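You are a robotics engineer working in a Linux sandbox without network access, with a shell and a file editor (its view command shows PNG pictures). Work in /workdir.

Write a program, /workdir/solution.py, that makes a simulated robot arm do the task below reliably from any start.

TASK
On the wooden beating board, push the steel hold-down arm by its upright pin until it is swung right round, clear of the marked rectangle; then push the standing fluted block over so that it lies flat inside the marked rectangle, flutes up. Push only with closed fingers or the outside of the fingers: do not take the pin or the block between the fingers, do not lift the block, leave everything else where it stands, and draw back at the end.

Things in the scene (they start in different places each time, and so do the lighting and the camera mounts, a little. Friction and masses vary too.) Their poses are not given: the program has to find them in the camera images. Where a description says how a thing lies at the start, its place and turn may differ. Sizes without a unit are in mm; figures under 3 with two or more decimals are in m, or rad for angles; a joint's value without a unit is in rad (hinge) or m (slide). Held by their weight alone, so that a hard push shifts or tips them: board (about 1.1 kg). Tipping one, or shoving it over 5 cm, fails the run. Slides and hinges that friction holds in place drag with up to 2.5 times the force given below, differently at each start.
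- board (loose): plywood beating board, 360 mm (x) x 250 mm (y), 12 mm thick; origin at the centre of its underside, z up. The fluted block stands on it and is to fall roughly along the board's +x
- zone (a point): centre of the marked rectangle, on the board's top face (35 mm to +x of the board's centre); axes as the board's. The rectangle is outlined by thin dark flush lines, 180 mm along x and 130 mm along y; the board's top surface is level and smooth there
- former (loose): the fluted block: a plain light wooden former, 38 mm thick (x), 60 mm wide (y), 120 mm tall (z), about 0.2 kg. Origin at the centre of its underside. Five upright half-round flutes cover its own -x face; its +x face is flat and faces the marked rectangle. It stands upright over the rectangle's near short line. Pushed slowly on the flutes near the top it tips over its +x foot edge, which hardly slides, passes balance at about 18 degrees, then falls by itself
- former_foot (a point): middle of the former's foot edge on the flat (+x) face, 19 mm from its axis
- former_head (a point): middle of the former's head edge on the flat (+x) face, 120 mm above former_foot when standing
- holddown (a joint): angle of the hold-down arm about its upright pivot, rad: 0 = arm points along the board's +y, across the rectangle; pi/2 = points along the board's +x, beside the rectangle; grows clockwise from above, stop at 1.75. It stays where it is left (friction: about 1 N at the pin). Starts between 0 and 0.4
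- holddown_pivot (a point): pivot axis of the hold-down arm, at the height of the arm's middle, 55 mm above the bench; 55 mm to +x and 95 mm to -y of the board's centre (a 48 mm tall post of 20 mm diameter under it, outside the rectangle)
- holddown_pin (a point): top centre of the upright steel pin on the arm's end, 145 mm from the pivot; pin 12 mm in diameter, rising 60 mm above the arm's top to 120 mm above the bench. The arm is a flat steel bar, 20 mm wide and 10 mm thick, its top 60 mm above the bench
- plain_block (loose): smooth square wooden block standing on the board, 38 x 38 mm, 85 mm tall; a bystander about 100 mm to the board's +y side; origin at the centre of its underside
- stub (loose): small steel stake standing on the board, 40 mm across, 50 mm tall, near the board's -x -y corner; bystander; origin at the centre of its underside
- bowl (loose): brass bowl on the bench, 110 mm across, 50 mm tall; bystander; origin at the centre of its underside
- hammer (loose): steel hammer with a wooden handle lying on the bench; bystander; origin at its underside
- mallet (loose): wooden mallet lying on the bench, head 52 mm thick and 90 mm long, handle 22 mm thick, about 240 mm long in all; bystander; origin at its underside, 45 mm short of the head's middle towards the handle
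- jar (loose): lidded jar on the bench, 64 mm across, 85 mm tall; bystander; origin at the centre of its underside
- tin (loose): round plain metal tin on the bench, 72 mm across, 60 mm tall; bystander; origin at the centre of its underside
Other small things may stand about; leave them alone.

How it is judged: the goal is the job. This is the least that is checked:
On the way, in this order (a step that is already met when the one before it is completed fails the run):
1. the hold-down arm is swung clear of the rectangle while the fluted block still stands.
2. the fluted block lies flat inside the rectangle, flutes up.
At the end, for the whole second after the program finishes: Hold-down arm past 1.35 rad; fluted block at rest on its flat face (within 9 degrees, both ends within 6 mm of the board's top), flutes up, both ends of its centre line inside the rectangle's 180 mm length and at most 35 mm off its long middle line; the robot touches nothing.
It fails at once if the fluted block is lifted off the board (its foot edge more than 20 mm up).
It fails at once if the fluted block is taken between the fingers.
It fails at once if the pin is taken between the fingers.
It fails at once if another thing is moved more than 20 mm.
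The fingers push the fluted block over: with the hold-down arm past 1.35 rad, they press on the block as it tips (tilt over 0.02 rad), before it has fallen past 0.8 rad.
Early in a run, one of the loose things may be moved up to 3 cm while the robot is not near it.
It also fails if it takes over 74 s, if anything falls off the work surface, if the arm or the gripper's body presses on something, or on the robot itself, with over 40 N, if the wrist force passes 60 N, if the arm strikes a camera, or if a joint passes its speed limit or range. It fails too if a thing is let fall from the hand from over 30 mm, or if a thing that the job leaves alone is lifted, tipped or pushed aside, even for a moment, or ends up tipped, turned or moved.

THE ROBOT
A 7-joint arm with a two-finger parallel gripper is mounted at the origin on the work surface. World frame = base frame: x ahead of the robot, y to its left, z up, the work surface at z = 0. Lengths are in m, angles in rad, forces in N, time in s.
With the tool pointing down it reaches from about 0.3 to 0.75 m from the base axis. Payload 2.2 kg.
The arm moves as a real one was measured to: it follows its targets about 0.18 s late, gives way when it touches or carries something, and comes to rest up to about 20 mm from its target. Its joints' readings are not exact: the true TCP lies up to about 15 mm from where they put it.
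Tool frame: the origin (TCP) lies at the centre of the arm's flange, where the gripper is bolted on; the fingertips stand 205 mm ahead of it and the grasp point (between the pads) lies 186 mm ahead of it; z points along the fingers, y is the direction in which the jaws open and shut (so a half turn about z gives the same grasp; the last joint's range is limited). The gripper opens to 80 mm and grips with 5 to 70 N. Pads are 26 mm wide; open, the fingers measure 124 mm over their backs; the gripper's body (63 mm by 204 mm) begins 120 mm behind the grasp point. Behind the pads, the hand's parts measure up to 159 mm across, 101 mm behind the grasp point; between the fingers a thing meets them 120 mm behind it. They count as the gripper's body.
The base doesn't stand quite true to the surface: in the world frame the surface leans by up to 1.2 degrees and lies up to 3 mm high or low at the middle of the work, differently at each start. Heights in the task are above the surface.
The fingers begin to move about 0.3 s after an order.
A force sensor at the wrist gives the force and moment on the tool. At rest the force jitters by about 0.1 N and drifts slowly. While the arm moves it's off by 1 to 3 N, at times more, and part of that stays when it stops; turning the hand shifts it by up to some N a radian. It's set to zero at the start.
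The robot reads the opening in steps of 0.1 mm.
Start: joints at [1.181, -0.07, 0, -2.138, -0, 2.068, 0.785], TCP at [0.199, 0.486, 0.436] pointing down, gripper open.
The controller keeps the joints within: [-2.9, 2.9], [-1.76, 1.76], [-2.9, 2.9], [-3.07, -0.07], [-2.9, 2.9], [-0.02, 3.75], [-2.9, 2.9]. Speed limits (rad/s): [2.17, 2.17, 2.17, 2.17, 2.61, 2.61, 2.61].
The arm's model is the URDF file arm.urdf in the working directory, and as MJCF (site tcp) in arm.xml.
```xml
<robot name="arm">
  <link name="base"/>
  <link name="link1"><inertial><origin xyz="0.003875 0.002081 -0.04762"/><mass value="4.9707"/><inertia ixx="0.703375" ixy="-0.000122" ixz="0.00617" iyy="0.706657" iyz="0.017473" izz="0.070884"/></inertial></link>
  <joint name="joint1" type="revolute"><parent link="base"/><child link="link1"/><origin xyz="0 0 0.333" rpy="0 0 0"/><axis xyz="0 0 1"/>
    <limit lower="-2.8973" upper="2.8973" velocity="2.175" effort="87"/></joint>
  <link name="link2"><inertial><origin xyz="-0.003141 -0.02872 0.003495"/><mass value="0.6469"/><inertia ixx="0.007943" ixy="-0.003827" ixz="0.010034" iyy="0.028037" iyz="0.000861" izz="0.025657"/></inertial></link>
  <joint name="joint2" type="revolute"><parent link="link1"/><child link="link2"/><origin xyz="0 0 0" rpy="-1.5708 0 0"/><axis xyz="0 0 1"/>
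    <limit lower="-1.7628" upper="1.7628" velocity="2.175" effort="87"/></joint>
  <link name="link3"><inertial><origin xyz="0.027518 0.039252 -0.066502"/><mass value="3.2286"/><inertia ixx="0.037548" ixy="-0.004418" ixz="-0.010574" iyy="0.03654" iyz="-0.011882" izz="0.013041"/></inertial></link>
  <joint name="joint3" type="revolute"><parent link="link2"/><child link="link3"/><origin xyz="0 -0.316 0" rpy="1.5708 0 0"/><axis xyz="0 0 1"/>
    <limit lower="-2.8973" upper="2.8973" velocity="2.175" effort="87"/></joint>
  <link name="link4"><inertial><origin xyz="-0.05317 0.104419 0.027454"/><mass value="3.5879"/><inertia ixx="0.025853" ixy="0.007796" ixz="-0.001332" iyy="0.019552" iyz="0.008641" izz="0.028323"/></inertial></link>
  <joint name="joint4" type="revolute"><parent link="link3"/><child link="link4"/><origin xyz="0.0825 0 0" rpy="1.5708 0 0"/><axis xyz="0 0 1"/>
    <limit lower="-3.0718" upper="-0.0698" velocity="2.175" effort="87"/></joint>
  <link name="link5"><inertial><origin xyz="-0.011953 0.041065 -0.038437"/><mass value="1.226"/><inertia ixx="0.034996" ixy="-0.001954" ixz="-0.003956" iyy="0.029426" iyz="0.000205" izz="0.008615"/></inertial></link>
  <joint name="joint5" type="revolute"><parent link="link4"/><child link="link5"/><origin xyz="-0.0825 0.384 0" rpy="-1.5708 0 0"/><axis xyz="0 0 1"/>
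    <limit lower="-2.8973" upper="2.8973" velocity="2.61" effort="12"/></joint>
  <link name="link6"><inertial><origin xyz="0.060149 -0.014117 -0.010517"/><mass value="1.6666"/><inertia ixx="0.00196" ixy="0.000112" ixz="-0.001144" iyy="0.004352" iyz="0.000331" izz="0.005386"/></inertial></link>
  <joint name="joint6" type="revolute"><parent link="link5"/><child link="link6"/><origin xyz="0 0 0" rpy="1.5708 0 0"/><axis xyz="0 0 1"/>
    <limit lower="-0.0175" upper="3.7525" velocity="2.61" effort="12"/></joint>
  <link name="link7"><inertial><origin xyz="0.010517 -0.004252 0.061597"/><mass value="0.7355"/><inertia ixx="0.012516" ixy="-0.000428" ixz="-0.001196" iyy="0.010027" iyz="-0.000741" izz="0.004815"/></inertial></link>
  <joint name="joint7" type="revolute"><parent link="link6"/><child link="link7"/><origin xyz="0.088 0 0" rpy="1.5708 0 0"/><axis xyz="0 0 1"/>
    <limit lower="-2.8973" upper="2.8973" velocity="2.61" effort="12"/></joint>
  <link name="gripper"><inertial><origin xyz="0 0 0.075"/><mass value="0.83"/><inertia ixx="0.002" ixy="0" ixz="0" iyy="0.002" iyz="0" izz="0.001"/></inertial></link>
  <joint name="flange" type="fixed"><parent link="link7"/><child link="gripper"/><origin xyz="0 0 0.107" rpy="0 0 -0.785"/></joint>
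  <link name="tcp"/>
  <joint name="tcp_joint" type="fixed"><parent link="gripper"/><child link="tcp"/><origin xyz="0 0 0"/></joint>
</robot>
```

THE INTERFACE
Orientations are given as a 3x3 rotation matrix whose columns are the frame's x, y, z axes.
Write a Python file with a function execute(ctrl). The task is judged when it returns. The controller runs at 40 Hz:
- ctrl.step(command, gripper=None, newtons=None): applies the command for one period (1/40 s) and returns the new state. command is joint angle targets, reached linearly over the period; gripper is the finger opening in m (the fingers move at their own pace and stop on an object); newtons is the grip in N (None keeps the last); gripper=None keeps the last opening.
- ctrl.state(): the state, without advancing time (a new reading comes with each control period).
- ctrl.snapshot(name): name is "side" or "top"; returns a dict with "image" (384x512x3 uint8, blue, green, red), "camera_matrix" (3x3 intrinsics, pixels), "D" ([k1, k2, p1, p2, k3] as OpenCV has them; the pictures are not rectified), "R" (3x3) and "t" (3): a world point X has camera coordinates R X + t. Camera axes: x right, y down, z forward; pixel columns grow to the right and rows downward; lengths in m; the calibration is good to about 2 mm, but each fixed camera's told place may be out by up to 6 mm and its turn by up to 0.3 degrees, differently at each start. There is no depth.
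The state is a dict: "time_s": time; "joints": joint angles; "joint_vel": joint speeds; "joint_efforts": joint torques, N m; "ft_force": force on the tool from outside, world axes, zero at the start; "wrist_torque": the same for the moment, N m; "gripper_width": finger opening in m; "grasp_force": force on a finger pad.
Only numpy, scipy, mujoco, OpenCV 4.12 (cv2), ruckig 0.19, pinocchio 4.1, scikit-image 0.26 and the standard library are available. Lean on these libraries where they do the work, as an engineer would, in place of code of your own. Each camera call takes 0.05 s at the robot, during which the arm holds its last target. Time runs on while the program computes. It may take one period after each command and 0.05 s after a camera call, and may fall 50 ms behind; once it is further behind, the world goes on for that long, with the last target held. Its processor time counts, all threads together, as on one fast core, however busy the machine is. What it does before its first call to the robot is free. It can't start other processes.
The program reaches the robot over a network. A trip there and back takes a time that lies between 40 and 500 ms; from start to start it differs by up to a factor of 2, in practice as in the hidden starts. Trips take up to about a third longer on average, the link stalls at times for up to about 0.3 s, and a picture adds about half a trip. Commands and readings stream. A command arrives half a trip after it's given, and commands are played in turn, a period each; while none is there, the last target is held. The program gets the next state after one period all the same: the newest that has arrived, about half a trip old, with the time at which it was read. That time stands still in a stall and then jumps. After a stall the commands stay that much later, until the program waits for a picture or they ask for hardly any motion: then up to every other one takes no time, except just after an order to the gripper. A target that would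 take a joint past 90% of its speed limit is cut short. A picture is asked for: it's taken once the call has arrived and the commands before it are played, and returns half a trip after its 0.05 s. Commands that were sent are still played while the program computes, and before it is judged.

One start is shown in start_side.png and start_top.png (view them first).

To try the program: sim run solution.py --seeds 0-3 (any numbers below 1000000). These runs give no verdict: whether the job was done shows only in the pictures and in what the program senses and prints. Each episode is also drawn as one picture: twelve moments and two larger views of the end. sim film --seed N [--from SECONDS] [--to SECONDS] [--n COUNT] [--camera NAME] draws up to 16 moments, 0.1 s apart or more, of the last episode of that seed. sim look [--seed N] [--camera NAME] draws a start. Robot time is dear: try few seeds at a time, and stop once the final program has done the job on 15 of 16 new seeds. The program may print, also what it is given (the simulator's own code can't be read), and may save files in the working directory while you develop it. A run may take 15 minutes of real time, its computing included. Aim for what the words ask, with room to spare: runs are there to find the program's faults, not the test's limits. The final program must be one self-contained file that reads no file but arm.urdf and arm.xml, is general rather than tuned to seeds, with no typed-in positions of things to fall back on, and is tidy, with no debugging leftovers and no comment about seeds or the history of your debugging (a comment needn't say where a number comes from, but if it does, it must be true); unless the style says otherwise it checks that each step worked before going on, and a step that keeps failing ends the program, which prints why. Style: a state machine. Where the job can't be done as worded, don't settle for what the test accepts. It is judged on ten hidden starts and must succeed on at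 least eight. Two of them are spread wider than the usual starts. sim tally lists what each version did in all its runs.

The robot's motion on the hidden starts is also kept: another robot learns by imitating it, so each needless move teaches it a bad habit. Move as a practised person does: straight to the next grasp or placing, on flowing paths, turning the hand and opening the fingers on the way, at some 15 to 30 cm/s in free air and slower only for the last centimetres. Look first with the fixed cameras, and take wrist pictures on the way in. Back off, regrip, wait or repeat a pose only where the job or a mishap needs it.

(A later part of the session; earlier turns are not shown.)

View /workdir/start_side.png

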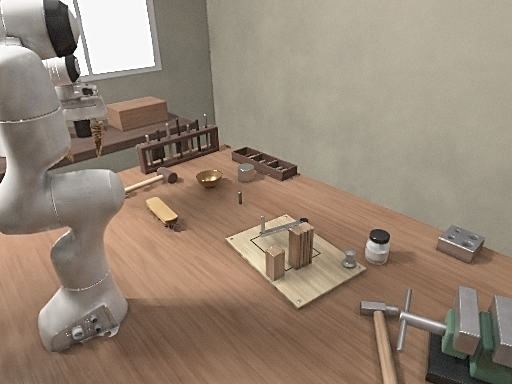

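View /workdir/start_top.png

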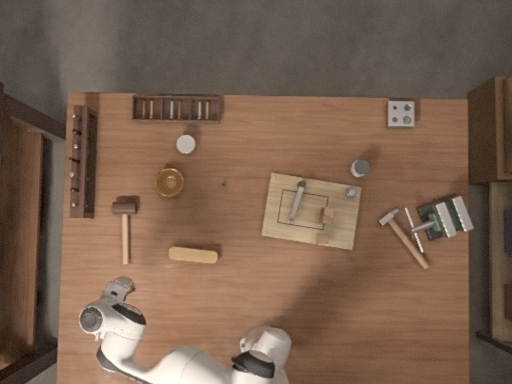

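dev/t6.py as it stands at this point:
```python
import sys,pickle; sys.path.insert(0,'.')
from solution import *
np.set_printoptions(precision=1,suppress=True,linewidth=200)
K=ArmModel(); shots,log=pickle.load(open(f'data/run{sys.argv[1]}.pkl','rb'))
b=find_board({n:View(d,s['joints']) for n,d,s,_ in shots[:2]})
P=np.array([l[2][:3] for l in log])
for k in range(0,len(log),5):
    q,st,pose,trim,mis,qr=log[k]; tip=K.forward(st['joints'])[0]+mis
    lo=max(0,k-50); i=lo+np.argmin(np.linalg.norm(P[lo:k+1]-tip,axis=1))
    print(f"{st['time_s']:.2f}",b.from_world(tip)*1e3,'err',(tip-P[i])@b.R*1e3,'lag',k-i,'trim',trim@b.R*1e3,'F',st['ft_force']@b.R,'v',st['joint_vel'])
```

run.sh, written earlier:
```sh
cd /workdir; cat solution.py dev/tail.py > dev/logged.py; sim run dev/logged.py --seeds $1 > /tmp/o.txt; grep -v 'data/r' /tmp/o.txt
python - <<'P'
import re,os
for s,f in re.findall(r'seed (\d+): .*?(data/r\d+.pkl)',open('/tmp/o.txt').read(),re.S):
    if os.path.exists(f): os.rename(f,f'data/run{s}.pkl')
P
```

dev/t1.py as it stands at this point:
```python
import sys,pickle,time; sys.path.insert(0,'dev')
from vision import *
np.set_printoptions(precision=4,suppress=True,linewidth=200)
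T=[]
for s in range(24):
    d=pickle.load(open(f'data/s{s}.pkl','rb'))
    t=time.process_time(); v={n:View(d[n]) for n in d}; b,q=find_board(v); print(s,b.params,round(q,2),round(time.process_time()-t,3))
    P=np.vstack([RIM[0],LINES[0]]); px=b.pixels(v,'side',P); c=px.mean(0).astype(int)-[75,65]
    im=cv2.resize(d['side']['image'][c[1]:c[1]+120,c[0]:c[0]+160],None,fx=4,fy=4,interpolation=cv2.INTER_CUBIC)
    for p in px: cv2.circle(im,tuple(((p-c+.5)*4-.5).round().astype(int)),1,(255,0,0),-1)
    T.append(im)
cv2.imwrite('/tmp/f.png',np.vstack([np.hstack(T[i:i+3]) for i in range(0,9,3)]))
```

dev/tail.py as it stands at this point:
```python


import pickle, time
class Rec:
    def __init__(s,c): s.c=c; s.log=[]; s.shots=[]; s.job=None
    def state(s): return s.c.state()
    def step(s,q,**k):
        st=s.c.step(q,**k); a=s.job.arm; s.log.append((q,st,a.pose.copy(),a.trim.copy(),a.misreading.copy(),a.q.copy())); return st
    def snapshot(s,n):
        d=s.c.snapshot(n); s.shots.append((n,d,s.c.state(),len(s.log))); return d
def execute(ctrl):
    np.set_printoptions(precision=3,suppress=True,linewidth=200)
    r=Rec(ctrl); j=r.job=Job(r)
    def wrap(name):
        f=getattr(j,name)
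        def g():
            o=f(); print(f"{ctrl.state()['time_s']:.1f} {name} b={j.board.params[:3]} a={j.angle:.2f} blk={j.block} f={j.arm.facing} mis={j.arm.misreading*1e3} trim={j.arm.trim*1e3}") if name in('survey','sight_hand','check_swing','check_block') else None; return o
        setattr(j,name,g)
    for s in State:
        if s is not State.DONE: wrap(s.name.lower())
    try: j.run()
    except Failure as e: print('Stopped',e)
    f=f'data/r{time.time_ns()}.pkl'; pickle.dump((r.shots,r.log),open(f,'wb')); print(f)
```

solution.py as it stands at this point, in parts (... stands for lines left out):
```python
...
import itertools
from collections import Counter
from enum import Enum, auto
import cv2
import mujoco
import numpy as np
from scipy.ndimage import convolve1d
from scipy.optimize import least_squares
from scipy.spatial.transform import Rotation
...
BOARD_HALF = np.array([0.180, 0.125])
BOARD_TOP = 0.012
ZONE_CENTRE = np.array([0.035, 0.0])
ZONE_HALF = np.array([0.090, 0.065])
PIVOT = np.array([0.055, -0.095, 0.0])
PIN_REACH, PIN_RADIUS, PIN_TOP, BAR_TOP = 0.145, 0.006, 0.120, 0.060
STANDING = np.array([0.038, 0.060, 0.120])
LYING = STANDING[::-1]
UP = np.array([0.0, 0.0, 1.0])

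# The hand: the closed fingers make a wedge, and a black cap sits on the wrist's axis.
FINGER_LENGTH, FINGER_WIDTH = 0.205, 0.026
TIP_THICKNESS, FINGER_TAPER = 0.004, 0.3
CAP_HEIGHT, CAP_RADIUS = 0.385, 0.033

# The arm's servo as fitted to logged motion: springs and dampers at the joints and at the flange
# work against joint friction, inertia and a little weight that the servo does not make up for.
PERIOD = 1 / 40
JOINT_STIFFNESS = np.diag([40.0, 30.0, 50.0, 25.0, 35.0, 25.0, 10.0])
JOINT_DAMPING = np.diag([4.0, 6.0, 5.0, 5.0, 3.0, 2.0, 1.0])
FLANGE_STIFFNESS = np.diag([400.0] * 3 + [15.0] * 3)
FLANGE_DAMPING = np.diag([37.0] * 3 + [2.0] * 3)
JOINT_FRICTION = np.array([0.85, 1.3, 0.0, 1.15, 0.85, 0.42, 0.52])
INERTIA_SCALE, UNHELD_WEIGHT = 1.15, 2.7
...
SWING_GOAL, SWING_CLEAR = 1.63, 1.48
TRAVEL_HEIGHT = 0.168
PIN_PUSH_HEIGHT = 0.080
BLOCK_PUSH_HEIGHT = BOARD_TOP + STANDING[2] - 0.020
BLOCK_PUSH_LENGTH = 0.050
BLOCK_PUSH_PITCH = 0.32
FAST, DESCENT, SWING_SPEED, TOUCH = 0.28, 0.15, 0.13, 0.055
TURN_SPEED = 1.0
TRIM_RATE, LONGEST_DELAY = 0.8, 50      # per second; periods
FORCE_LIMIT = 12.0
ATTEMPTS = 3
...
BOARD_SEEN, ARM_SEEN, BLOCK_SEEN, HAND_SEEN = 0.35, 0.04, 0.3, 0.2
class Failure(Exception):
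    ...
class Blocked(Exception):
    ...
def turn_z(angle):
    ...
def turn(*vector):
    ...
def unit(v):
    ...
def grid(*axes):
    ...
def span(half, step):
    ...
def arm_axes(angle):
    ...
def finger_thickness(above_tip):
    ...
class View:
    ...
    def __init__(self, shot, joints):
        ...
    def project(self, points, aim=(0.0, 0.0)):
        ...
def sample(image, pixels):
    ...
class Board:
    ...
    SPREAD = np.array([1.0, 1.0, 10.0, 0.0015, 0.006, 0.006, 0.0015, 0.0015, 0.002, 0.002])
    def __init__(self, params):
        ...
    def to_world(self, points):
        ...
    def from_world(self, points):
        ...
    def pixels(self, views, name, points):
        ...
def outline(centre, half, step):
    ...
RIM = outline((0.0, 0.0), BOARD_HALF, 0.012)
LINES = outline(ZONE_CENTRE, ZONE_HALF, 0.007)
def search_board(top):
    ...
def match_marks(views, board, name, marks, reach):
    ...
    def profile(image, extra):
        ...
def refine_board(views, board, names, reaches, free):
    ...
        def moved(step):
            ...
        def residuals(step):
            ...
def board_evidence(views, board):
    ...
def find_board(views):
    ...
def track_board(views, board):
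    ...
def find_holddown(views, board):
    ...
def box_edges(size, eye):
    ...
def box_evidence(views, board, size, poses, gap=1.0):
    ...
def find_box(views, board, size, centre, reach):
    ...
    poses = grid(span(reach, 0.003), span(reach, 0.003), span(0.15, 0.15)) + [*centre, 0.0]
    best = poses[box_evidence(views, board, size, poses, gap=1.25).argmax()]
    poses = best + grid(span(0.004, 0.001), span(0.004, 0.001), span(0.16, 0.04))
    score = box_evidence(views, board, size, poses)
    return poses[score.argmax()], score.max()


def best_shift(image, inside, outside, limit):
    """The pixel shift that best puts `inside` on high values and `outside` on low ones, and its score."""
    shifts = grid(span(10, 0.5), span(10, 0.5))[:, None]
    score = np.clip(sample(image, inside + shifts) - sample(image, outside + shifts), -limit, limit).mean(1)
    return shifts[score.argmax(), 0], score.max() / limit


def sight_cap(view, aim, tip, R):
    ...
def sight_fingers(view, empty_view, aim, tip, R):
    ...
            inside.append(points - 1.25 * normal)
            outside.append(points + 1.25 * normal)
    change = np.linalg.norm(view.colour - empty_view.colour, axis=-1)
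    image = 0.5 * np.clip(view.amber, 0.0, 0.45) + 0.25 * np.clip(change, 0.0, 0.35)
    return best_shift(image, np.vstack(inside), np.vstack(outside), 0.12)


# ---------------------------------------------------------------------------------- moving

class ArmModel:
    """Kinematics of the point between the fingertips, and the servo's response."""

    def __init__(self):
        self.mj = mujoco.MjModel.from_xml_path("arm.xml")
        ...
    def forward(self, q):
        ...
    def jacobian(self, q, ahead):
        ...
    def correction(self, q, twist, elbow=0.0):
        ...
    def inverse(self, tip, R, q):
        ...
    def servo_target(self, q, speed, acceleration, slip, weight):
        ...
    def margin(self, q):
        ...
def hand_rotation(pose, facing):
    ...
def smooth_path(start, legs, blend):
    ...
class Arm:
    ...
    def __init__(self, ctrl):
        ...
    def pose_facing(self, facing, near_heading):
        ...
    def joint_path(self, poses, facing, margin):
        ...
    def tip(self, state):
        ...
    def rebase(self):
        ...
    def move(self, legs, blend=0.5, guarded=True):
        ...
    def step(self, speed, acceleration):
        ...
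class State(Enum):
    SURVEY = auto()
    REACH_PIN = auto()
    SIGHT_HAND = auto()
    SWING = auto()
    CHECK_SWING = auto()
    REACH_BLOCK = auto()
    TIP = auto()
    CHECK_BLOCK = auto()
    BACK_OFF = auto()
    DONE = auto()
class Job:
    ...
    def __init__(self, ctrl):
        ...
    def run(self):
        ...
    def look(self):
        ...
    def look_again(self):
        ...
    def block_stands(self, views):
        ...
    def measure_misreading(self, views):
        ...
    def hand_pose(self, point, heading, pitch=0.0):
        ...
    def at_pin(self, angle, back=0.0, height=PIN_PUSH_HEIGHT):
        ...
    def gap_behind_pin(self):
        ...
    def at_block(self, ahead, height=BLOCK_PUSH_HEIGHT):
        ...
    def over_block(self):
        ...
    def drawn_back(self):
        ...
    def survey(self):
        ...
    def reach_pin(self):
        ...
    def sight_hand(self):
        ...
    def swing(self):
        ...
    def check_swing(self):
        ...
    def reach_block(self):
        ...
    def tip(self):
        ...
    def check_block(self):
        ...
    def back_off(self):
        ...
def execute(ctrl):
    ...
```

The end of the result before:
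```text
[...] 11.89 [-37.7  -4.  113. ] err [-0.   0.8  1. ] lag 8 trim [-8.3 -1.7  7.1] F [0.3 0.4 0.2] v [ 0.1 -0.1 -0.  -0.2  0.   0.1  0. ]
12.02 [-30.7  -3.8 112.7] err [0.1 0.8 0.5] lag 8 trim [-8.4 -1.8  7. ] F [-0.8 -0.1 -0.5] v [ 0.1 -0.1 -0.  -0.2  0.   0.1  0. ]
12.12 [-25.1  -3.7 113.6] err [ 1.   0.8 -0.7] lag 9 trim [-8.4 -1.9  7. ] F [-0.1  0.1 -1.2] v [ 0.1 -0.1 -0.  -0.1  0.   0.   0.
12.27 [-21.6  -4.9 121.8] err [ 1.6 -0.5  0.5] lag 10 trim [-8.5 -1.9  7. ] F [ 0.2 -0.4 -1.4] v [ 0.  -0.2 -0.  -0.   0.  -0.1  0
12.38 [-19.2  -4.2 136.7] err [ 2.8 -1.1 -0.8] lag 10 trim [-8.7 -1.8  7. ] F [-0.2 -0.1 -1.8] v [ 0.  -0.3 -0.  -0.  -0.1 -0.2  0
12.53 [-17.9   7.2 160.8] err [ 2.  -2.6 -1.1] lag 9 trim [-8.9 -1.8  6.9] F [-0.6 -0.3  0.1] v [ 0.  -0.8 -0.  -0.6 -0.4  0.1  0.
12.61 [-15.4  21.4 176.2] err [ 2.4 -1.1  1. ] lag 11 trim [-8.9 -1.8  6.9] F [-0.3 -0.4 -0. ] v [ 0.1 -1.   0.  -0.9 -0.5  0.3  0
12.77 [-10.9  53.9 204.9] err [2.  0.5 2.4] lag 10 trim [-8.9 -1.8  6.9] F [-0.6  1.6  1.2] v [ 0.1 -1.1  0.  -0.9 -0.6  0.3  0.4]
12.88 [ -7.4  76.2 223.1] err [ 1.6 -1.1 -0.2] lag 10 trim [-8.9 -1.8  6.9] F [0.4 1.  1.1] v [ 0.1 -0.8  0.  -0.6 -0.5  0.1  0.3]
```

```bash
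cd /workdir; cat > dev/t7.py <<'E'
import sys,pickle; sys.path.insert(0,'.')
from solution import *
np.set_printoptions(precision=2,suppress=True,linewidth=200)
K=ArmModel(); T=[]
for s in sys.argv[1:]:
    shots,log=pickle.load(open(f'data/run{s}.pkl','rb'))
    V=[{n:View(d,st['joints']) for n,d,st,_ in shots[i:i+2]} for i in range(0,len(shots),2)]
    b=track_board(V[1],find_board(V[0])); v=V[1]['side']; tip,R=K.forward(v.joints)
    sh,e=sight_fingers(v,V[0]['side'],b.aim['side'],tip,R); print(s,sh,e,sight_cap(V[1]['top'],b.aim['top'],*K.forward(V[1]['top'].joints)))
    c=v.project(tip-R[:,2]*.03,b.aim['side']).astype(int)-32
    im=cv2.resize(shots[3][1]['image'][c[1]:c[1]+64,c[0]:c[0]+64],None,fx=6,fy=6,interpolation=cv2.INTER_CUBIC)
    C=np.array([[x*FINGER_WIDTH/2,y*finger_thickness(u),-u] for x in(-1,1) for y in(-1,1) for u in(0,.07)])
    px=((v.project(tip+C@R.T,b.aim['side'])+sh-c+.5)*6-.5).round().astype(np.int32)
    cv2.polylines(im,[cv2.convexHull(px)],True,(255,0,0),1); cv2.putText(im,s,(5,20),0,.7,(255,255,255),2); T.append(im)
while len(T)%5: T.append(T[0]*0)
cv2.imwrite('/tmp/f.png',np.vstack([np.hstack(T[i:i+5]) for i in range(0,len(T),5)]))
E
python dev/t7.py 0 1 2 5; python dev/t6.py 5 | cut -c1-110 | sed -n 24,50p
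```

View /tmp/f.png

```text
0 [-1.5  2.5] 0.49758732 (array([-0.5,  0. ]), np.float32(0.63239413))
1 [-4.  2.] 0.62119055 (array([-2.,  1.]), np.float32(0.71594787))
2 [-2.5  0.5] 0.75653785 (array([-1., -1.]), np.float32(0.6001422))
5 [-2.5 -6. ] 0.59986216 (array([-0.5,  1.5]), np.float32(0.7380535))
4.56 [ 66.5  61.7 188.8] err [-0. -0.  0.] lag 4 trim [ -3.1  -3.7 -20.4] F [-0.2 -0.7 -0. ] v [ 0. -0. -0.  0
4.73 [ 66.5  61.7 188.8] err [ 0. -0.  0.] lag 9 trim [ -3.1  -3.7 -20.4] F [-0.1 -0.6  0.1] v [-0.  0. -0.  0
4.85 [ 66.5  61.7 188.7] err [-0. -0. -0.] lag 12 trim [ -3.1  -3.7 -20.4] F [-0.2 -0.6  0. ] v [-0.  0.  0.  
4.97 [ 66.5  61.4 187.5] err [ 0.1 -0.2  0.3] lag 12 trim [ -3.1  -3.7 -20.4] F [ 0.  -0.1  0.5] v [-0.   0.1 
5.11 [ 66.2  59.7 178. ] err [ 0.3 -1.2 -0.8] lag 12 trim [ -3.1  -3.6 -20.4] F [ 0.7 -1.1  1.1] v [-0.   0.2 
5.23 [ 65.   59.5 160.2] err [0.3 0.2 1.3] lag 11 trim [ -3.1  -3.6 -20.4] F [-0.3 -1.   0.1] v [-0.   0.3 -0.
5.35 [ 64.2  59.4 142.4] err [ 0.1  1.  -1.5] lag 12 trim [ -3.1  -3.6 -20.4] F [ 0.5 -0.8 -0.6] v [-0.   0.3 
5.48 [ 63.9  59.4 122.9] err [0.  1.3 1.4] lag 11 trim [ -3.1  -3.7 -20.4] F [-0.2 -0.9 -0.4] v [ 0.   0.3  0.
5.62 [ 63.6  59.3 103.5] err [-0.3  1.3  0.6] lag 11 trim [ -3.1  -3.9 -20.5] F [-0.3 -1.1 -0.7] v [ 0.   0.3 
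5.72 [63.5 58.9 90.9] err [-1.2  1.2  0.7] lag 12 trim [ -3.1  -4.  -20.6] F [ 0.3 -0.5 -0.4] v [ 0.   0.3 -0.
5.87 [66.3 57.7 80.9] err [-0.9  1.1 -1.7] lag 13 trim [ -2.9  -4.1 -20.5] F [-1.2 -0.4 -0.2] v [0.1 0.1 0.  0
5.99 [73.9 55.  80. ] err [-0.1  1.2 -0. ] lag 12 trim [ -2.9  -4.2 -20.4] F [-1.5 -0.3  0.6] v [ 0.1  0.1 -0.
6.12 [81.3 51.4 79.6] err [ 0.8  0.  -0.4] lag 12 trim [ -2.9  -4.3 -20.4] F [-1.1  0.2  0.1] v [ 0.1  0.1 -0.
6.24 [90.2 48.2 79. ] err [ 0.6 -0.3 -1. ] lag 12 trim [ -3.   -4.3 -20.3] F [-1.7  0.8  0.4] v [ 0.2  0.1 -0.
6.36 [101.9  44.   78.9] err [-0.5  0.3 -1.1] lag 12 trim [ -3.   -4.3 -20.2] F [-1.5  0.   0.1] v [ 0.2  0.2 
6.49 [117.2  37.   78.9] err [ 0.5  0.2 -1.1] lag 12 trim [ -3.   -4.3 -20.1] F [-1.6  0.1 -0. ] v [ 0.2  0.2 
6.62 [131.   28.7  78.8] err [ 0.5  0.4 -1.2] lag 12 trim [ -3.1  -4.3 -20. ] F [-0.5  0.3 -0. ] v [ 0.1  0.3 
6.73 [143.   19.6  78.8] err [-0.3  1.3 -1.2] lag 12 trim [ -3.1  -4.4 -19.9] F [-1.6  1.   1.2] v [ 0.1  0.3 
6.87 [155.4   7.6  78.9] err [ 0.6  0.7 -1.1] lag 12 trim [ -3.1  -4.5 -19.8] F [ 0.   0.6 -0.6] v [ 0.1  0.3 
6.99 [165.6  -4.9  78.9] err [ 0.6  0.8 -1.1] lag 12 trim [ -3.1  -4.6 -19.6] F [-0.3  0.5  0. ] v [ 0.1  0.3 
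7.12 [174.2 -18.5  79. ] err [ 0.6  0.8 -1. ] lag 12 trim [ -3.2  -4.7 -19.5] F [-1.7  1.2  0.4] v [ 0.   0.3 
7.23 [180.8 -32.1  79.1] err [ 0.3  1.8 -0.9] lag 12 trim [ -3.2  -4.9 -19.4] F [-0.9  0.6  0.5] v [ 0.   0.3 
7.36 [186.8 -47.1  79.1] err [ 1.8 -0.9 -0.9] lag 13 trim [ -3.3  -4.9 -19.3] F [-0.8  0.5  0.7] v [-0.   0.3 
7.49 [190.7 -61.9  79.2] err [ 1.5  1.7 -0.8] lag 12 trim [ -3.5  -4.9 -19.3] F [-0.5 -0.6  0.2] v [-0.   0.3 
7.62 [191.6 -72.8  79.6] err [ 1.  -0.4 -0.4] lag 13 trim [ -3.6  -4.9 -19.2] F [-1.3 -0.1 -0.3] v [-0.   0.2 
7.73 [191.  -78.3  81.5] err [-0.1  0.6  0.6] lag 13 trim [ -3.7  -4.9 -19.2] F [-0.7 -0.1 -0.9] v [-0.  -0.  
7.84 [189.9 -79.3  89.5] err [-0.1 -0.4  1.1] lag 13 trim [ -3.7  -4.9 -19.2] F [-1.  -1.3 -2.2] v [-0.  -0.3
```

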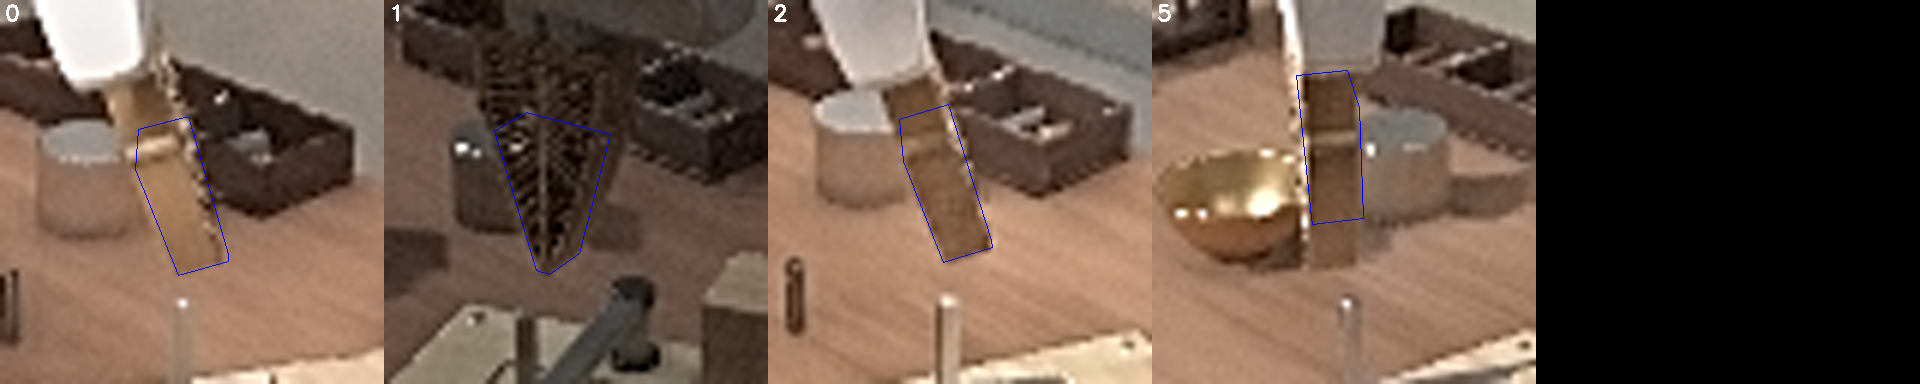

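```bash
cd /workdir; cp dev/tail.py dev/tail_full.py; sed -i "s/^    try: j.run()/    j.swing=lambda: State.DONE\n    try: j.run()/" dev/tail.py; bash dev/run.sh 6-21 | grep -v -e peaks -e printed -e drawn; cp dev/tail_full.py dev/tail.py; python dev/t7.py 1 5 $(seq 6 21)
```

View /tmp/f.png

```text
seed 6: ran (6.58 s, 0.28 s of it while the program computed)
    0.8 survey b=[ 0.528 -0.191  1.455] a=0.38 blk=[-0.04   0.004  0.08 ] f=-1 mis=[0. 0. 0.] trim=[0. 0. 0.]
    5.2 sight_hand b=[ 0.528 -0.191  1.453] a=0.38 blk=[-0.04   0.004  0.08 ] f=-1 mis=[-5.02   8.105 12.747] trim=[  3.268  -7.899 -12.671]
seed 7: ran (5.37 s, 0.28 s of it while the program computed)
    0.7 survey b=[0.548 0.087 1.325] a=0.14 blk=[-0.049  0.009  0.15 ] f=-1 mis=[0. 0. 0.] trim=[0. 0. 0.]
    4.0 sight_hand b=[0.548 0.087 1.325] a=0.14 blk=[-0.049  0.009  0.15 ] f=-1 mis=[-9.865  2.726 -4.788] trim=[ 8.189 -3.293  5.262]
seed 8: ran (5.79 s, 0.28 s of it while the program computed)
    0.8 survey b=[0.527 0.073 1.827] a=0.17 blk=[-0.041 -0.001  0.   ] f=-1 mis=[0. 0. 0.] trim=[0. 0. 0.]
    4.4 sight_hand b=[0.527 0.073 1.827] a=0.16 blk=[-0.041 -0.001  0.   ] f=-1 mis=[-3.744  0.154 -7.463] trim=[ 1.84  -0.558  7.653]
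seed 9: ran (6.46 s, 0.29 s of it while the program computed)
    0.8 survey b=[ 0.633 -0.119  1.817] a=0.05 blk=[-0.043  0.009  0.11 ] f=-1 mis=[0. 0. 0.] trim=[0. 0. 0.]
    5.1 sight_hand b=[ 0.632 -0.119  1.817] a=0.08 blk=[-0.043  0.009  0.11 ] f=-1 mis=[ -2.688   9.178 -12.538] trim=[-0.875 -8.974 12.924]
seed 10: ran (6.2 s, 0.28 s of it while the program computed)
    0.7 survey b=[ 0.535 -0.171  1.248] a=0.06 blk=[-0.046 -0.008  0.19 ] f=-1 mis=[0. 0. 0.] trim=[0. 0. 0.]
    4.8 sight_hand b=[ 0.535 -0.171  1.247] a=0.08 blk=[-0.046 -0.008  0.19 ] f=-1 mis=[-6.577  9.56  -3.103] trim=[ 4.518 -9.298  3.252]
seed 11: ran (5.86 s, 0.27 s of it while the program computed)
    0.7 survey b=[0.499 0.045 1.149] a=0.26 blk=[-0.05   0.011 -0.19 ] f=-1 mis=[0. 0. 0.] trim=[0. 0. 0.]
    4.5 sight_hand b=[0.499 0.045 1.15 ] a=0.24 blk=[-0.05   0.011 -0.19 ] f=-1 mis=[-8.469  3.671 -2.19 ] trim=[ 6.999 -4.137  2.667]
seed 12: ran (5.83 s, 0.27 s of it while the program computed)
    0.9 survey b=[0.435 0.084 1.281] a=0.01 blk=[-0.049 -0.012 -0.31 ] f=-1 mis=[0. 0. 0.] trim=[0. 0. 0.]
    4.4 sight_hand b=[0.435 0.084 1.282] a=0.00 blk=[-0.049 -0.012 -0.31 ] f=-1 mis=[-8.511  5.905 -4.177] trim=[ 9.622 -5.344  6.298]
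seed 13: ran (5.42 s, 0.27 s of it while the program computed)
    0.7 survey b=[0.478 0.026 1.353] a=0.29 blk=[-0.051  0.009 -0.07 ] f=-1 mis=[0. 0. 0.] trim=[0. 0. 0.]
    4.0 sight_hand b=[0.478 0.026 1.352] a=0.31 blk=[-0.051  0.009 -0.07 ] f=-1 mis=[-2.938  4.931 23.473] trim=[  1.363  -5.265 -23.214]
seed 14: ran (6.04 s, 0.27 s of it while the program computed)
    0.9 survey b=[ 0.511 -0.031  1.896] a=0.29 blk=[-0.043  0.003  0.04 ] f=-1 mis=[0. 0. 0.] trim=[0. 0. 0.]
    4.6 sight_hand b=[ 0.511 -0.031  1.898] a=0.31 blk=[-0.043  0.003  0.04 ] f=-1 mis=[ 2.043  2.657 26.271] trim=[ -3.86   -2.42  -26.306]
seed 15: ran (5.79 s, 0.25 s of it while the program computed)
    0.6 survey b=[ 0.512 -0.12   1.156] a=0.10 blk=[-0.045 -0.008  0.04 ] f=-1 mis=[0. 0. 0.] trim=[0. 0. 0.]
    4.4 sight_hand b=[ 0.512 -0.12   1.157] a=0.09 blk=[-0.045 -0.008  0.04 ] f=-1 mis=[-7.594  5.548 -2.554] trim=[ 6.058 -5.575  2.772]
seed 16: ran (5.61 s, 0.26 s of it while the program computed)
    0.7 survey b=[ 0.591 -0.032  1.429] a=0.34 blk=[-0.043 -0.012  0.11 ] f=-1 mis=[0. 0. 0.] trim=[0. 0. 0.]
    4.2 sight_hand b=[ 0.591 -0.031  1.429] a=0.32 blk=[-0.043 -0.012  0.11 ] f=-1 mis=[-3.384  0.707 -0.867] trim=[ 0.509 -1.294  1.467]
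seed 17: ran (5.87 s, 0.25 s of it while the program computed)
    0.7 survey b=[ 0.521 -0.069  1.448] a=0.22 blk=[-0.051 -0.003  0.15 ] f=-1 mis=[0. 0. 0.] trim=[0. 0. 0.]
    4.5 sight_hand b=[ 0.521 -0.069  1.448] a=0.20 blk=[-0.051 -0.003  0.15 ] f=-1 mis=[-9.037  3.178 -4.542] trim=[ 7.336 -3.248  4.687]
seed 18: ran (5.59 s, 0.26 s of it while the program computed)
    0.6 survey b=[0.505 0.033 1.194] a=0.33 blk=[-0.039  0.001  0.07 ] f=-1 mis=[0. 0. 0.] trim=[0. 0. 0.]
    4.2 sight_hand b=[0.504 0.033 1.194] a=0.34 blk=[-0.039  0.001  0.07 ] f=-1 mis=[-6.756  8.    -5.427] trim=[ 5.332 -8.467  5.926]
seed 19: ran (6.11 s, 0.28 s of it while the program computed)
    0.9 survey b=[0.534 0.025 1.179] a=0.20 blk=[-0.049  0.006  0.01 ] f=-1 mis=[0. 0. 0.] trim=[0. 0. 0.]
    4.6 sight_hand b=[0.534 0.025 1.179] a=0.18 blk=[-0.048  0.008 -0.27 ] f=-1 mis=[-4.796  7.57  -3.057] trim=[ 3.239 -7.977  3.513]
seed 20: ran (6.17 s, 0.25 s of it while the program computed)
    0.7 survey b=[ 0.596 -0.154  1.588] a=0.31 blk=[-0.047 -0.008  0.15 ] f=-1 mis=[0. 0. 0.] trim=[0. 0. 0.]
    4.7 sight_hand b=[ 0.595 -0.154  1.585] a=0.32 blk=[-0.047 -0.008  0.15 ] f=-1 mis=[-6.407  4.265 -5.815] trim=[ 3.047 -4.077  6.284]
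seed 21: ran (5.76 s, 0.27 s of it while the program computed)
    0.8 survey b=[0.542 0.045 1.199] a=0.08 blk=[-0.044  0.011 -0.12 ] f=-1 mis=[0. 0. 0.] trim=[0. 0. 0.]
    4.3 sight_hand b=[0.542 0.045 1.2  ] a=0.08 blk=[-0.044  0.011 -0.12 ] f=-1 mis=[-2.879  8.057 -6.879] trim=[ 1.242 -8.573  7.328]
16 run
1 [-4.  2.] 0.62119055 (array([-2.,  1.]), np.float32(0.71594787))
5 [-2.5 -6. ] 0.59986216 (array([-0.5,  1.5]), np.float32(0.7380535))
6 [-3.5 -4.5] 0.35117885 (array([-1. ,  0.5]), np.float32(0.544958))
7 [-3.  2.] 0.73524916 (array([0. , 2.5]), np.float32(0.6919021))
8 [-1.   2.5] 0.55890536 (array([0.5, 0.5]), np.float32(0.6789082))
9 [-3.5  3. ] 0.43871513 (array([-2.5, -0.5]), np.float32(0.6915263))
10 [-4.5  0.5] 0.37092367 (array([-2. ,  0.5]), np.float32(0.60257715))
11 [-3.  1.] 0.6867535 (array([-0.5,  2. ]), np.float32(0.68657386))
12 [-3.5  1.5] 0.85548633 (array([-1.5,  2. ]), np.float32(0.70340365))
13 [-2.5 -7. ] 0.6032445 (array([-1. ,  0.5]), np.float32(0.5725695))
14 [ 0.  -8.5] 0.382824 (array([-1.5,  1. ]), np.float32(0.7250285))
15 [-3.5  1. ] 0.8810116 (array([-1. ,  1.5]), np.float32(0.58108574))
16 [-1.   0.5] 0.625038 (array([0., 1.]), np.float32(0.7275675))
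17 [-3.  2.] 0.6029841 (array([-1.,  3.]), np.float32(0.55313396))
18 [-3.5  1.5] 0.8413177 (array([-1.5,  0.5]), np.float32(0.7040618))
19 [-3.   0.5] 0.7858266 (array([-1.5,  0. ]), np.float32(0.60055757))
20 [-3.  2.] 0.647148 (array([0. , 0.5]), np.float32(0.64420116))
21 [-2.5  1.5] 0.81266564 (array([-2. , -0.5]), np.float32(0.6103688))
```

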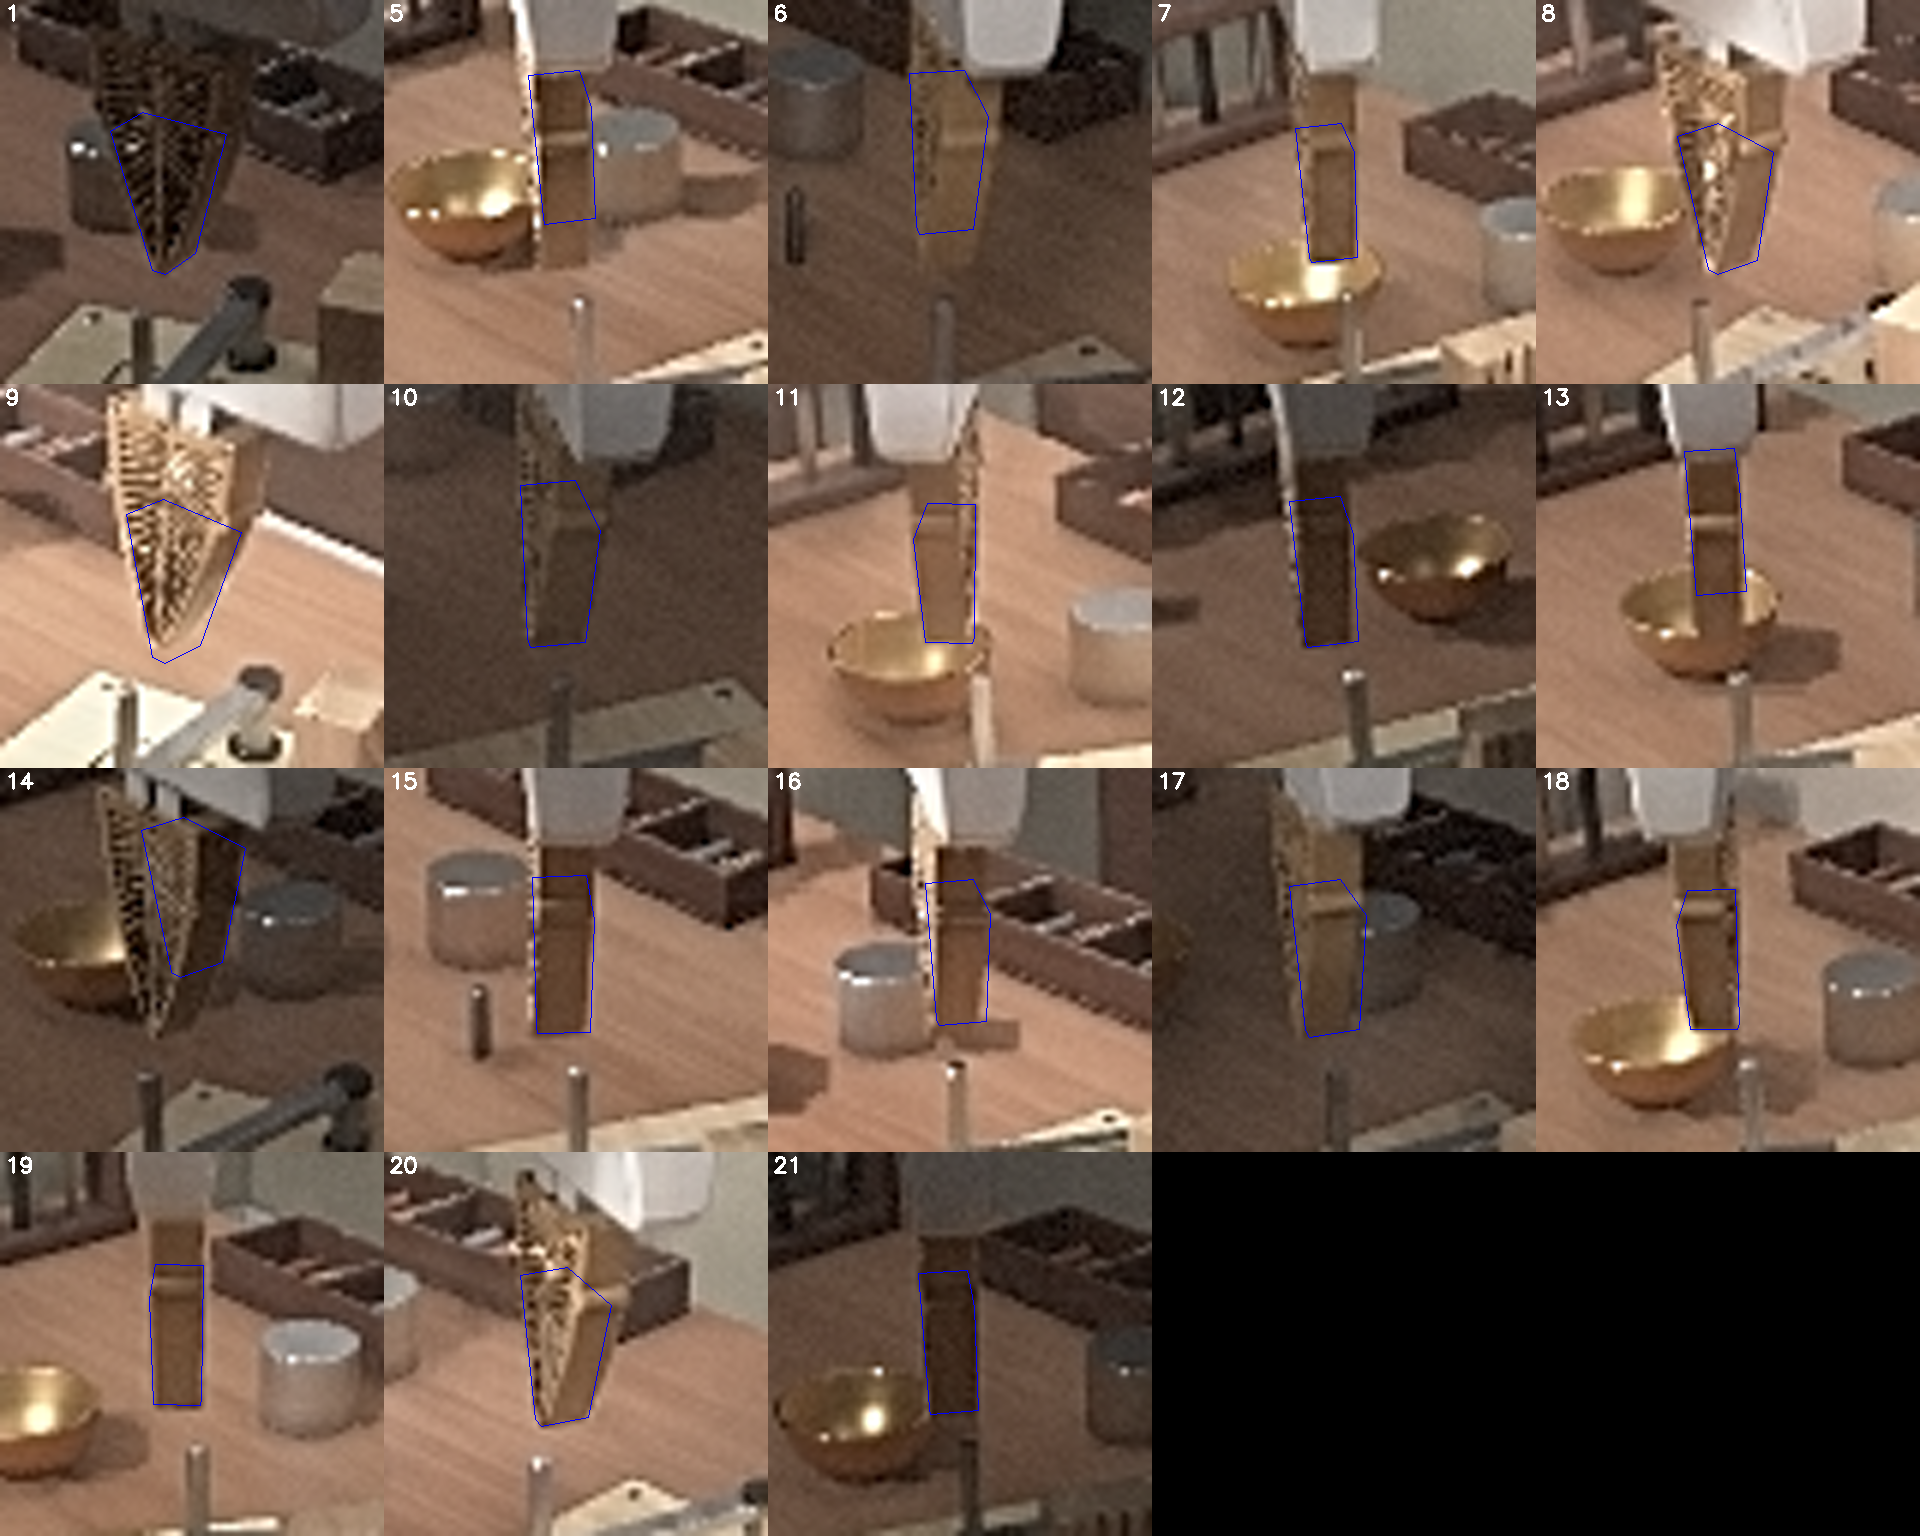

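```bash
cd /workdir; python - <<'E'
s=open('solution.py').read()
i=s.index("def best_shift"); j=s.index("# ---------------------------------------------------------------------------------- moving")
s=s[:i]+'''SHIFTS = grid(span(10, 0.5), span(10, 0.5))


def contrast(image, inside, outside, limit):
    """For each of the pixel SHIFTS: how much higher the image is at `inside` than at `outside`, up to 1."""
    step = sample(image, inside + SHIFTS[:, None]) - sample(image, outside + SHIFTS[:, None])
    return np.clip(step / limit, -1.0, 1.0).mean(1)


def lower_outline(view, aim, tip, R, sections):
    """Pixels just inside and just outside the sides and lower end of a tapered part of the hand.

    The sections are its lower and upper (half width, half thickness, height above the fingertips).
    """
    corners = np.array([[x * width, y * thickness, -height]
                        for width, thickness, height in sections for x in (-1, 1) for y in (-1, 1)])
    pixels = view.project(tip + corners @ R.T, aim)
    hull = cv2.convexHull(pixels.astype(np.float32), returnPoints=False).ravel()
    points, normals = [], []
    for a, b in zip(hull, np.roll(hull, -1)):
        lower_ends = int(a < 4) + int(b < 4)
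        count = int(np.ceil(lower_ends * np.linalg.norm(pixels[b] - pixels[a])))
        normal = unit(pixels[b] - pixels[a])[::-1] * [1, -1]
        points.append(np.linspace(pixels[a], pixels[b], count, endpoint=False))
        normals.append(np.tile(1.25 * normal * np.sign(normal @ (pixels[a] - pixels.mean(0))), (count, 1)))
    points, normals = np.vstack(points), np.vstack(normals)
    return points - normals, points + normals


def sight_cap(view, aim, tip, R):
    """How far, in pixels, the wrist's black cap is seen from where the joints put it, and the evidence."""
    around = np.linspace(0, 2 * np.pi, 36, endpoint=False)
    ring = np.cos(around)[:, None] * R[:, 0] + np.sin(around)[:, None] * R[:, 1]
    inside, outside = (view.project(tip - CAP_HEIGHT * R[:, 2] + (CAP_RADIUS + d) * ring, aim) for d in (-0.003, 0.003))
    score = contrast(-view.light, inside, outside, 1.0)
    return SHIFTS[score.argmax()], score.max()


def sight_fingers(view, empty_view, aim, tip, R):
    """The same for the amber fingers under the white hand, neither of which is in the empty view."""
    change = np.clip(np.linalg.norm(view.colour - empty_view.colour, axis=-1), 0.0, 0.3)
    amber = np.clip(view.amber, 0.0, 0.45)
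    wedge = [(FINGER_WIDTH / 2, finger_thickness(height), height) for height in (0.0, 0.07)]
    score = (contrast(amber + change / 2, *lower_outline(view, aim, tip, R, wedge), 0.15)
             + contrast(view.grey, *lower_outline(view, aim, tip, R, HAND_SECTIONS), 0.2)) / 2
    return SHIFTS[score.argmax()], score.max()


'''+s[j:]
s=s.replace("CAP_HEIGHT, CAP_RADIUS = 0.385, 0.033\n","CAP_HEIGHT, CAP_RADIUS = 0.385, 0.033\nHAND_SECTIONS = [(0.018, 0.100, 0.139), (0.022, 0.102, 0.165)]\n")
open('solution.py','w').write(s)
E
cat > dev/t8.py <<'E'
import sys,pickle; sys.path.insert(0,'.')
from solution import *
from scipy.optimize import minimize
np.set_printoptions(precision=4,suppress=True,linewidth=200)
K=ArmModel(); D=[]
for s in [1,5]+list(range(6,22)):
    shots,log=pickle.load(open(f'data/run{s}.pkl','rb'))
    V=[{n:View(d,st['joints']) for n,d,st,_ in shots[i:i+2]} for i in range(0,4,2)]
    b=track_board(V[1],find_board(V[0])); v=V[1]['side']; tip,R=K.forward(v.joints)
    change = np.clip(np.linalg.norm(v.colour - V[0]['side'].colour, axis=-1), 0.0, 0.3); im=np.clip(v.amber,0,.45)+change/2
    wedge = [(FINGER_WIDTH / 2, finger_thickness(h), h) for h in (0.0, 0.07)]
    f=contrast(im,*lower_outline(v,b.aim['side'],tip,R,wedge),.15); g=contrast(v.grey,*lower_outline(v,b.aim['side'],tip,R,HAND_SECTIONS),.2)
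    print(s,SHIFTS[f.argmax()],f.max().round(2),SHIFTS[g.argmax()],g.max().round(2),SHIFTS[(f+g).argmax()],(f+g).max().round(2)/2)
    D.append((v,b.aim['side'],tip,R,f,im,SHIFTS[(f+g).argmax()]))
def sc(sec,body):
    t=0
    for v,aim,tip,R,f,im,sh in D:
        i,o=lower_outline(v,aim,tip,R,sec); I,l=(v.grey,.4) if body else (im,.3)
        t+=np.clip((sample(I,(i+sh)[None])-sample(I,(o+sh)[None]))/l,-1,1).mean()
    return -t/len(D)
r=minimize(lambda p:sc([(p[0],p[1],p[2]),(p[3],p[1]+.002,.165)],1),[.018,.1,.139,.022],method='Nelder-Mead');print(r.x,r.fun,sc(HAND_SECTIONS,1))
r=minimize(lambda p:sc([(p[0],p[1],p[2]-.01),(p[0],p[3],.07)],0),[.013,.004,.01,.025],method='Nelder-Mead');print(r.x,r.fun,sc(wedge,0))
E
python dev/t8.py
```

```text
1 [-3.5  2.5] 0.73 [-10.   1.] 0.44 [-4.  3.] 0.55
5 [-2.5 -6. ] 0.71 [-3.5  1. ] 0.84 [-2.  1.] 0.665
6 [-3.5 -5. ] 0.5 [-3.5  0.5] 0.83 [-4.  0.] 0.62
7 [-3.  2.] 0.86 [-3.   1.5] 0.69 [-3.  2.] 0.775
8 [-1.   2.5] 0.72 [-1.5  1.5] 0.75 [-1.  2.] 0.71
9 [-3.5  1.5] 0.56 [-4.  1.] 0.72 [-3.5  1.5] 0.63
10 [-4.5  0.5] 0.56 [-4.5 -0.5] 0.75 [-4.5  0. ] 0.63
11 [-3.   0.5] 0.81 [-2.5 -0.5] 0.71 [-3.   0.5] 0.735
12 [-3.5  1.5] 0.93 [-5.  1.] 0.91 [-4.5  1.5] 0.865
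13 [-2.5 -3. ] 0.68 [-3. -1.] 0.91 [-3.  -1.5] 0.77
14 [ 0.5 -9. ] 0.46 [-4.  1.] 0.7 [-3.5  1. ] 0.575
15 [-3.5  1. ] 0.95 [-4.   0.5] 0.93 [-3.5  0.5] 0.915
16 [-1.   0.5] 0.78 [-2.  2.] 0.69 [-2.   1.5] 0.675
17 [-3.   1.5] 0.77 [-5.  2.] 0.74 [-3.5  2.5] 0.7
18 [-3.5  1.5] 0.95 [-7.5  2.5] 0.49 [-3.5  1.5] 0.715
19 [-3.   0.5] 0.97 [-2.  0.] 0.72 [-3.   0.5] 0.775
20 [-3.   2.5] 0.83 [2.  7.5] 0.42 [-3.  3.] 0.575
21 [-2.  1.] 0.94 [-3.  1.] 0.72 [-2.5  1. ] 0.825
[0.0166 0.0946 0.1366 0.0247] -0.4480594992637634 -0.43252286
[0.0114 0.0038 0.0096 0.0308] -0.49226224422454834 -0.4608709
```

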